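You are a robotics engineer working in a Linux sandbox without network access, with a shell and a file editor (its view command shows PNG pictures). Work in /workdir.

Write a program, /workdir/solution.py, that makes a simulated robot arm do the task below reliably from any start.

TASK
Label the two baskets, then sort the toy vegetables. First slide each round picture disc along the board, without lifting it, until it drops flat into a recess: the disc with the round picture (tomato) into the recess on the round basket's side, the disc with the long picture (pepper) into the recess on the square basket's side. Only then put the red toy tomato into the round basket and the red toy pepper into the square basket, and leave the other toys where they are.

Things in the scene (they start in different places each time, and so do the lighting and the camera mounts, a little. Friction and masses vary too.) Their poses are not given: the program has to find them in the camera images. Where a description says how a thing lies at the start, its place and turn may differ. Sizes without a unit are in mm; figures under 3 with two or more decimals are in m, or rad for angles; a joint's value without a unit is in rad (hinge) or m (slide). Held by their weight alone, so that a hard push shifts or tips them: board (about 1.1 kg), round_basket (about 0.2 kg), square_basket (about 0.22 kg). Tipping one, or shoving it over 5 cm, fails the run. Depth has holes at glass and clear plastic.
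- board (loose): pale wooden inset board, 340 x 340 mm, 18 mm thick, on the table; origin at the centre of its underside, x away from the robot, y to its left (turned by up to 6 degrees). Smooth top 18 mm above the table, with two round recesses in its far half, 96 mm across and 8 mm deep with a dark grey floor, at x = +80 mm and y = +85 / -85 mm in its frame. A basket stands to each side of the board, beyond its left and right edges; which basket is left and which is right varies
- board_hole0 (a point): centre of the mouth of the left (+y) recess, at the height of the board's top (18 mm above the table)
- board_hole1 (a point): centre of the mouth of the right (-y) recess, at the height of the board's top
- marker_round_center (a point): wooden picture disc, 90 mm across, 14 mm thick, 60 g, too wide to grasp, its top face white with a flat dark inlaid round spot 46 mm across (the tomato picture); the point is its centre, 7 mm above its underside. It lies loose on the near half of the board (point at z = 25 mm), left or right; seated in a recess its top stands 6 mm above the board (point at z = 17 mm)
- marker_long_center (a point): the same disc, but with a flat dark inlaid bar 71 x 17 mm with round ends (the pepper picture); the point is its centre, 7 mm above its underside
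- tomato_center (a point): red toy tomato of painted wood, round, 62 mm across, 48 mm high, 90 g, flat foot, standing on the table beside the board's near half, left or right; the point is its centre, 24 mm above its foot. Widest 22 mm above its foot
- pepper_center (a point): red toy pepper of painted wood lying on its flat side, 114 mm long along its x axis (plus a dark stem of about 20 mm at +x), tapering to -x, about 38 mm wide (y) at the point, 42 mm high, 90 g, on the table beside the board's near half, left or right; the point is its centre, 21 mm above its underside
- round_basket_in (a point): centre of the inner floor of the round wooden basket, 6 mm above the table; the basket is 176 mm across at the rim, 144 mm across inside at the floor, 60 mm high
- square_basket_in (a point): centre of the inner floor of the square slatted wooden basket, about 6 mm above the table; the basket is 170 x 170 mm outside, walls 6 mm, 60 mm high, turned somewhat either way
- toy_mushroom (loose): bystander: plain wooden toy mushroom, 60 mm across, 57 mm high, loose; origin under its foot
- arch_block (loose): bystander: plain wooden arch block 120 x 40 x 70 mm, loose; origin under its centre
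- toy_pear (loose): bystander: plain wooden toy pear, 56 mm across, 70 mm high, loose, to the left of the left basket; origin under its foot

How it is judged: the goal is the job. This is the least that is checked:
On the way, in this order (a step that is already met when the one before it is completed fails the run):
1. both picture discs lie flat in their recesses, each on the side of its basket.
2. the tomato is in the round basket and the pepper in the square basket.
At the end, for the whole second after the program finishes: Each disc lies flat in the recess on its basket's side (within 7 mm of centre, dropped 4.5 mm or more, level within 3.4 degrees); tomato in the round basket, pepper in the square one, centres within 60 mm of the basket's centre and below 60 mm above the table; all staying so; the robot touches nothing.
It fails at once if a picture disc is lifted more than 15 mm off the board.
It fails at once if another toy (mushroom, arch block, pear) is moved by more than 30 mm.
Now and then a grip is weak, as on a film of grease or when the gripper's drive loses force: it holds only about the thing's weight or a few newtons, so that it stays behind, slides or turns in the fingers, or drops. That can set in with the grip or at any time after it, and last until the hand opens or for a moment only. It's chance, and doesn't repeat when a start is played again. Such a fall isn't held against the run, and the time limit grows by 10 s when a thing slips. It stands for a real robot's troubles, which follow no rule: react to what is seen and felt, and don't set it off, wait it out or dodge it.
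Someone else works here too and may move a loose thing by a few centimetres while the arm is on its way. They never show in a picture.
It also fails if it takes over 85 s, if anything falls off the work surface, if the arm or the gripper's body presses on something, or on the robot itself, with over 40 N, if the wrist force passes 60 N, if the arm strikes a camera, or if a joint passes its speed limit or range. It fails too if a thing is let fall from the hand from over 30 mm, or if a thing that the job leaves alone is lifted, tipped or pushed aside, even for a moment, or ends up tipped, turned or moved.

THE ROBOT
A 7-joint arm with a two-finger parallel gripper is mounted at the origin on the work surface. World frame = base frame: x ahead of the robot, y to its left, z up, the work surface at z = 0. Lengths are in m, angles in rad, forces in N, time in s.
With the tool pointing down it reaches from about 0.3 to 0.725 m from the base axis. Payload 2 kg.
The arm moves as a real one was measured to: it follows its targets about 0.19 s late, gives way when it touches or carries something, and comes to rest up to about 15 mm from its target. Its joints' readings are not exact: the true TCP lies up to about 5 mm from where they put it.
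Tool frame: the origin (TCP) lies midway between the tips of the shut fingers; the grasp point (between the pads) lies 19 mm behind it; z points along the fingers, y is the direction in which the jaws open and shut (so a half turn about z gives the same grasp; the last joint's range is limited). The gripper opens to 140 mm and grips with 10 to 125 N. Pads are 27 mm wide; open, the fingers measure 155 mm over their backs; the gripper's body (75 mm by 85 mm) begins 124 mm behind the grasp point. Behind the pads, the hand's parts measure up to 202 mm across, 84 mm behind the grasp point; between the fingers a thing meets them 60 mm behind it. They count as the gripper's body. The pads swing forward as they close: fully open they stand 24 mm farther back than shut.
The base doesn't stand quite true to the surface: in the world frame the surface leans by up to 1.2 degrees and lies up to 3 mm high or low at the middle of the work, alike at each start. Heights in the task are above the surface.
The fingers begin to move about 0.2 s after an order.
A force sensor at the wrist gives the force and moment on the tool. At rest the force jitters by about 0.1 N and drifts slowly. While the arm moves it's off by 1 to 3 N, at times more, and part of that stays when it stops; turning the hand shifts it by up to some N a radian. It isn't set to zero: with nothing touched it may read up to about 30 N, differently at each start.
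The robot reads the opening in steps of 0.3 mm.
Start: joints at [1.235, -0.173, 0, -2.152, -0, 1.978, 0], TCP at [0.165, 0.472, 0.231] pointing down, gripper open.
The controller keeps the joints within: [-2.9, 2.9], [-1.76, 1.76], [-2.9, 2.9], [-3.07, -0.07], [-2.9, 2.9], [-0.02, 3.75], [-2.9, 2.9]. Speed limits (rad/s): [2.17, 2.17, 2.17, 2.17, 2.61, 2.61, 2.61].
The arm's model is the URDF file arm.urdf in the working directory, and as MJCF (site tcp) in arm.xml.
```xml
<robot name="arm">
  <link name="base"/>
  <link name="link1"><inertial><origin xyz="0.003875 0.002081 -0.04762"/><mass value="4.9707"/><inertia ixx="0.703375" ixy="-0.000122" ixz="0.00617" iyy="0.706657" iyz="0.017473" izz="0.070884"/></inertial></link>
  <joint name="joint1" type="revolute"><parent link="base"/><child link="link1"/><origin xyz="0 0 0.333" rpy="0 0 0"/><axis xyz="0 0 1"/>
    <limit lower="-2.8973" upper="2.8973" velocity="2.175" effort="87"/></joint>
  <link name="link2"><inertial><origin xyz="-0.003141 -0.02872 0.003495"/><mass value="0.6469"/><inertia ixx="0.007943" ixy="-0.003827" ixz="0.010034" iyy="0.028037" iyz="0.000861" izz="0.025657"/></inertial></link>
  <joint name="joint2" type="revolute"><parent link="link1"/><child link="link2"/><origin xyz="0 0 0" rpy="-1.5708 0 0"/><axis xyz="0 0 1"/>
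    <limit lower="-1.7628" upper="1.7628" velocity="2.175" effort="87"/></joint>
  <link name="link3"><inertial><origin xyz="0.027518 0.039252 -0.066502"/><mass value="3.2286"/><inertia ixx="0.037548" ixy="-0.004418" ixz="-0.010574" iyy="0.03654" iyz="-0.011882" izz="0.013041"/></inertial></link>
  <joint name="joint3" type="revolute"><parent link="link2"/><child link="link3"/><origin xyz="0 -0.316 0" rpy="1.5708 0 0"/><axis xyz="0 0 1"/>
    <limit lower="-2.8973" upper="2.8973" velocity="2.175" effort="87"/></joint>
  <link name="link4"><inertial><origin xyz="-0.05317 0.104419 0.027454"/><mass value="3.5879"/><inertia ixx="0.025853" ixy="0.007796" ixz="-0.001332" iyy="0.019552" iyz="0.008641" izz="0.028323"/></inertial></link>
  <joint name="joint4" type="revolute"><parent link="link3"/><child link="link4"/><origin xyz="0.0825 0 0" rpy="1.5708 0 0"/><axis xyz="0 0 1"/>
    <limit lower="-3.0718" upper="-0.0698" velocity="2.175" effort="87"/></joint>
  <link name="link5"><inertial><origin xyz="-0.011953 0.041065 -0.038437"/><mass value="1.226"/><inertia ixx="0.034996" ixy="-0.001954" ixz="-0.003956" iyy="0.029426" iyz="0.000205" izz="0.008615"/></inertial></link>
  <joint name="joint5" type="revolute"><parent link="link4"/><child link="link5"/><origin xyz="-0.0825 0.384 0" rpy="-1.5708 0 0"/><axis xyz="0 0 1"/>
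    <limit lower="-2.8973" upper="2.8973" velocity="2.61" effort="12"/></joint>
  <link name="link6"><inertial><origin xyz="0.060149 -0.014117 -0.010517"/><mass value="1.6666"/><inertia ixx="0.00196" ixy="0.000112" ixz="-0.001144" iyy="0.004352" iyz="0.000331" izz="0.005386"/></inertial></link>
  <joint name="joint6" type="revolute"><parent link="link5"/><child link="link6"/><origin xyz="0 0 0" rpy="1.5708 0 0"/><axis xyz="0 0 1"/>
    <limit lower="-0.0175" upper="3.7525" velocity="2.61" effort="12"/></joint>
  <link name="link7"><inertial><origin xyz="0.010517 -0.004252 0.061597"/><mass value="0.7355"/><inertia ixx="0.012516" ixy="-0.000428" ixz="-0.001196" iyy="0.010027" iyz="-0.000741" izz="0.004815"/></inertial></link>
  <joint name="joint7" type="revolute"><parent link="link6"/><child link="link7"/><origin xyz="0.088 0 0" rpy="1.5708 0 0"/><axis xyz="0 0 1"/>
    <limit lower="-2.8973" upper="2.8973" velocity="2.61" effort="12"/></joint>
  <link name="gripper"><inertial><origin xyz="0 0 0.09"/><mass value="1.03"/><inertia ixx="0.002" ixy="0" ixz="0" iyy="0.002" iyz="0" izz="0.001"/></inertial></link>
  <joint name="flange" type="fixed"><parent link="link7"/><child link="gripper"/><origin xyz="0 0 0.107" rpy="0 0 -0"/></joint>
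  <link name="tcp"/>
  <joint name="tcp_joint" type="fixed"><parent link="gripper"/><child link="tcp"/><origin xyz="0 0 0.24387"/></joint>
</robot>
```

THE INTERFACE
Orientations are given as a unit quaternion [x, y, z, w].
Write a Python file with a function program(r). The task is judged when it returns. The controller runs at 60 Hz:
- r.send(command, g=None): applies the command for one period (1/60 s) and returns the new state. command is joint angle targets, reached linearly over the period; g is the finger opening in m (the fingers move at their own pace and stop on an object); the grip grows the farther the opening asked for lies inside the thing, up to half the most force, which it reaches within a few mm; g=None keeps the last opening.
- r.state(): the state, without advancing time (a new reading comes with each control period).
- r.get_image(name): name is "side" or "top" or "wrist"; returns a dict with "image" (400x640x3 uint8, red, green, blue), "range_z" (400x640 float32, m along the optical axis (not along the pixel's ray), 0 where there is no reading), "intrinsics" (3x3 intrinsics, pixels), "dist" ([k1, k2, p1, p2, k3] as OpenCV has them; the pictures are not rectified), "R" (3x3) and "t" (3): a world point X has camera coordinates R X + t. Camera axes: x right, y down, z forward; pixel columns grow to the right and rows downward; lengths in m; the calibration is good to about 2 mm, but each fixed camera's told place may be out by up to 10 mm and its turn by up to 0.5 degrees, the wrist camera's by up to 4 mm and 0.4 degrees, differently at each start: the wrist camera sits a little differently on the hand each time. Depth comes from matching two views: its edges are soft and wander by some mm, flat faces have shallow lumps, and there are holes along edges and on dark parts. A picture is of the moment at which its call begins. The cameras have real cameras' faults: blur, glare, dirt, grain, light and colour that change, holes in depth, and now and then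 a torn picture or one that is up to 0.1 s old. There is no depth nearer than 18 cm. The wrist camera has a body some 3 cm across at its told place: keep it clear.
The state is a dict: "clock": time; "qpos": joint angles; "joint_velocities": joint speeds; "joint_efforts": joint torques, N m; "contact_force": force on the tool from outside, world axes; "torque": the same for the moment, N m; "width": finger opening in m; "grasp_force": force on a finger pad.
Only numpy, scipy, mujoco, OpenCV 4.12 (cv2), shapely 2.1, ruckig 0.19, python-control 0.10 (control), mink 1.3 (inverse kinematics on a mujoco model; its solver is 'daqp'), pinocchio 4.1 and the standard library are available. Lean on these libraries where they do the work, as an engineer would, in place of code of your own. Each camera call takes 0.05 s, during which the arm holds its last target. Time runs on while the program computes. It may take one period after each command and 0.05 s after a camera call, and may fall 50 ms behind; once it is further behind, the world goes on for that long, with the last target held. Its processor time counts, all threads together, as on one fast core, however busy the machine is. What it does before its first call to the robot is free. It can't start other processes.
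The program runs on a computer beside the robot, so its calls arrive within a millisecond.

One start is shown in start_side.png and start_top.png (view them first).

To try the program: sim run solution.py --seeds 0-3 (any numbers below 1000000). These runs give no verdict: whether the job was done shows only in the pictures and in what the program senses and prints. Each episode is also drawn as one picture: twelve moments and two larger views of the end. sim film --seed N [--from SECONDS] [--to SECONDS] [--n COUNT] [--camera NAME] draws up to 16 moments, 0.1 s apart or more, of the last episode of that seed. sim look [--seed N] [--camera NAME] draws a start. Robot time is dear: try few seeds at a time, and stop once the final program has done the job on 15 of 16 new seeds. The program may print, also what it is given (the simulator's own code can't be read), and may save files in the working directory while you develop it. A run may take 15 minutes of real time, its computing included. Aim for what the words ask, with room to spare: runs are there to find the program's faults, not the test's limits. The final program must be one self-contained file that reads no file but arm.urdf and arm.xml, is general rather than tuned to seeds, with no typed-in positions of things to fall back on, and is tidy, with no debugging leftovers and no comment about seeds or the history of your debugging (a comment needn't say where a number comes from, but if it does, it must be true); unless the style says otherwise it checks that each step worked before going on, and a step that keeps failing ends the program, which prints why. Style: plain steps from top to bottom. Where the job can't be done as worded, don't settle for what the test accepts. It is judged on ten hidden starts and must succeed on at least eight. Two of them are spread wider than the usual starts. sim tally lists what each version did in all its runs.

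View /workdir/start_side.png

View /workdir/start_top.png

```bash
cd /workdir; ls -la; cat arm.xml; sim --help; sim run --help; sim look --help; nproc
```

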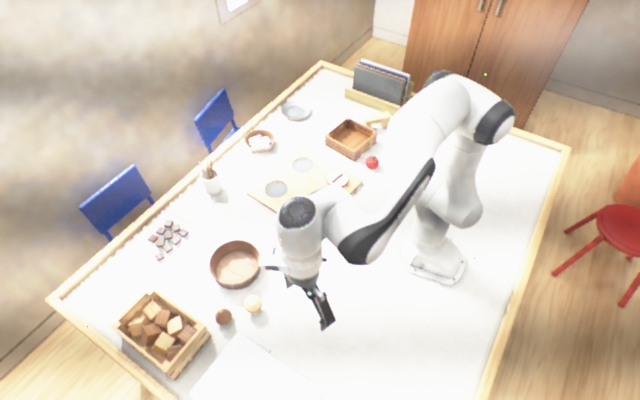

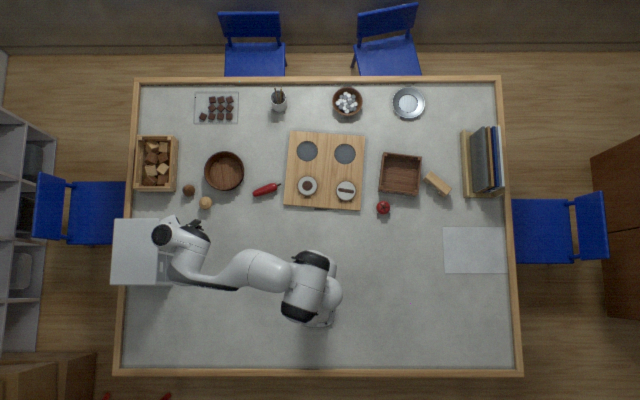

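```text
total 644
drwxr-xr-x  3 agent agent   4096 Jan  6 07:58 .
drwxr-xr-x 23 root  root    4096 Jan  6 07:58 ..
-rw-r--r--  1 agent agent   3564 Jan  1  1970 arm.urdf
-rw-r--r--  1 agent agent   2534 Jan  1  1970 arm.xml
drwxr-xr-x  2 agent agent   4096 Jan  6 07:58 pics
-rw-r--r--  1 agent agent 271451 Jan  1  1970 start_side.png
-rw-r--r--  1 agent agent 363265 Jan  1  1970 start_top.png
<mujoco model="arm">
  <compiler angle="radian" eulerseq="XYZ"/>
  <worldbody>
    <body name="link1" pos="0 0 0.333" euler="0 0 0">
      <joint name="joint1" axis="0 0 1" range="-2.8973 2.8973" armature="0.17"/>
      <inertial pos="0.003875 0.002081 -0.04762" mass="4.9707" fullinertia="0.703375 0.706657 0.070884 -0.000122 0.00617 0.017473"/>
      <body name="link2" pos="0 0 0" euler="-1.5708 0 0">
        <joint name="joint2" axis="0 0 1" range="-1.7628 1.7628" armature="0.142"/>
        <inertial pos="-0.003141 -0.02872 0.003495" mass="0.6469" fullinertia="0.007943 0.028037 0.025657 -0.003827 0.010034 0.000861"/>
        <body name="link3" pos="0 -0.316 0" euler="1.5708 0 0">
          <joint name="joint3" axis="0 0 1" range="-2.8973 2.8973" armature="0.112"/>
          <inertial pos="0.027518 0.039252 -0.066502" mass="3.2286" fullinertia="0.037548 0.03654 0.013041 -0.004418 -0.010574 -0.011882"/>
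          <body name="link4" pos="0.0825 0 0" euler="1.5708 0 0">
            <joint name="joint4" axis="0 0 1" range="-3.0718 -0.0698" armature="0.115"/>
            <inertial pos="-0.05317 0.104419 0.027454" mass="3.5879" fullinertia="0.025853 0.019552 0.028323 0.007796 -0.001332 0.008641"/>
            <body name="link5" pos="-0.0825 0.384 0" euler="-1.5708 0 0">
              <joint name="joint5" axis="0 0 1" range="-2.8973 2.8973" armature="0.0456"/>
              <inertial pos="-0.011953 0.041065 -0.038437" mass="1.226" fullinertia="0.034996 0.029426 0.008615 -0.001954 -0.003956 0.000205"/>
              <body name="link6" pos="0 0 0" euler="1.5708 0 0">
                <joint name="joint6" axis="0 0 1" range="-0.0175 3.7525" armature="0.0421"/>
                <inertial pos="0.060149 -0.014117 -0.010517" mass="1.6666" fullinertia="0.00196 0.004352 0.005386 0.000112 -0.001144 0.000331"/>
                <body name="link7" pos="0.088 0 0" euler="1.5708 0 0">
                  <joint name="joint7" axis="0 0 1" range="-2.8973 2.8973" armature="0.0293"/>
                  <inertial pos="0.010517 -0.004252 0.061597" mass="0.7355" fullinertia="0.012516 0.010027 0.004815 -0.000428 -0.001196 -0.000741"/>
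                  <body name="gripper" pos="0 0 0.107" euler="0 0 -0">
                    <inertial pos="0 0 0.090" mass="1.03" diaginertia="0.002 0.002 0.001"/>
                    <site name="tcp" pos="0 0 0.24387"/>
                  </body>
                </body>
              </body>
            </body>
          </body>
        </body>
      </body>
    </body>
  </worldbody>
</mujoco>usage: sim [-h] {run,look,film,tally} ...

positional arguments:
  {run,look,film,tally}

options:
  -h, --help            show this help message and exit
usage: sim run [-h] [--seeds SEEDS] [--film] program

positional arguments:
  program

options:
  -h, --help     show this help message and exit
  --seeds SEEDS
  --film
usage: sim look [-h] [--seed SEED] [--camera CAMERA]

options:
  -h, --help       show this help message and exit
  --seed SEED
  --camera CAMERA
4
```

```bash
cd /workdir; mkdir -p d; cat > probe.py <<'E'
import numpy as np, pickle, time
def program(r):
    s=r.state(); print(s)
    out={n:r.get_image(n) for n in ("top","side","wrist")}
    out['s']=s
    for n in ("top","side","wrist"):
        o=out[n]; print(n,o['intrinsics'],o['dist'],o['R'],-o['R'].T@o['t'])
    pickle.dump(out,open('d/p%d.pkl'%int(time.time()*1000),'wb'))
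E
sim run probe.py --seeds 0; ls d pics; sim look --seed 1 --camera top; sim look --seed 1 --camera wrist; python -c "import matplotlib; print('mpl')"
```

```text
seed 0: ran (1.45 s)
  peaks (forces smoothed over 0.04 s; joint_speed as a share of its limit): {'wrist_N': 0.07, 'joint_speed': 0.0}
  printed:
    {'clock': 0.0, 'qpos': array([ 1.23499568e+00, -1.74182716e-01, -5.67475915e-04, -2.15131184e+00,
           -1.00120255e-07,  1.97845449e+00,  8.57180904e-06]), 'joint_velocities': array([-2.52138471e-03, -1.04143148e-03, -2.03670054e-03,  1.34397379e-05,
            1.09883408e-03,  3.99878652e-03,  5.33751826e-04]), 'joint_efforts': array([ 4.64961568e-01, -2.50736608e+01,  4.02367734e-01,  2.38056065e+01,
            6.67704828e-01,  2.55472091e+00,  9.53660758e-03]), 'contact_force': array([ 3.05543886,  5.91095233, -9.90329432]), 'torque': array([ 0.14234708, -0.18697411, -0.07026725]), 'grasp_force': 0.0, 'width': 0.13987999999999998}
    top [[505.           0.         312.54444444]
     [  0.         504.43333333 185.77777778]
     [  0.           0.           1.        ]] [0. 0. 0. 0. 0.] [[-0.01983922 -0.9997597   0.00932502]
     [-0.97611104  0.01734985 -0.21657843]
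     [ 0.21636459 -0.013399   -0.97622069]] [-0.0184805   0.02042434  2.18911959]
    side [[391.31   0.   316.67]
     [  0.   390.74 197.13]
     [  0.     0.     1.  ]] [-0.05383  0.0624   0.00013  0.00065 -0.02057] [[-0.81113656 -0.58477084  0.01002753]
     [-0.44640158  0.60794503 -0.65660374]
     [ 0.37786653 -0.5370716  -0.75416906]] [-0.11440039  0.80129499  1.17014326]
    wrist [[360.33333333   0.         320.33333333]
     [  0.         360.16666667 199.83333333]
     [  0.           0.           1.        ]] [-0.028   0.0185  0.      0.      0.    ] [[-9.43932197e-01  3.30138078e-01  9.26010609e-04]
     [ 3.20345824e-01  9.15248813e-01  2.44332075e-01]
     [ 7.98157914e-02  2.30929556e-01 -9.69691177e-01]] [0.12811482 0.39858722 0.455617  ]
1 run
d:
p1799222458294.pkl

pics:
picture: /workdir/pics/look_1.png
picture: /workdir/pics/look_2.png
mpl
```

View /workdir/pics/look_1.png

View /workdir/pics/look_2.png

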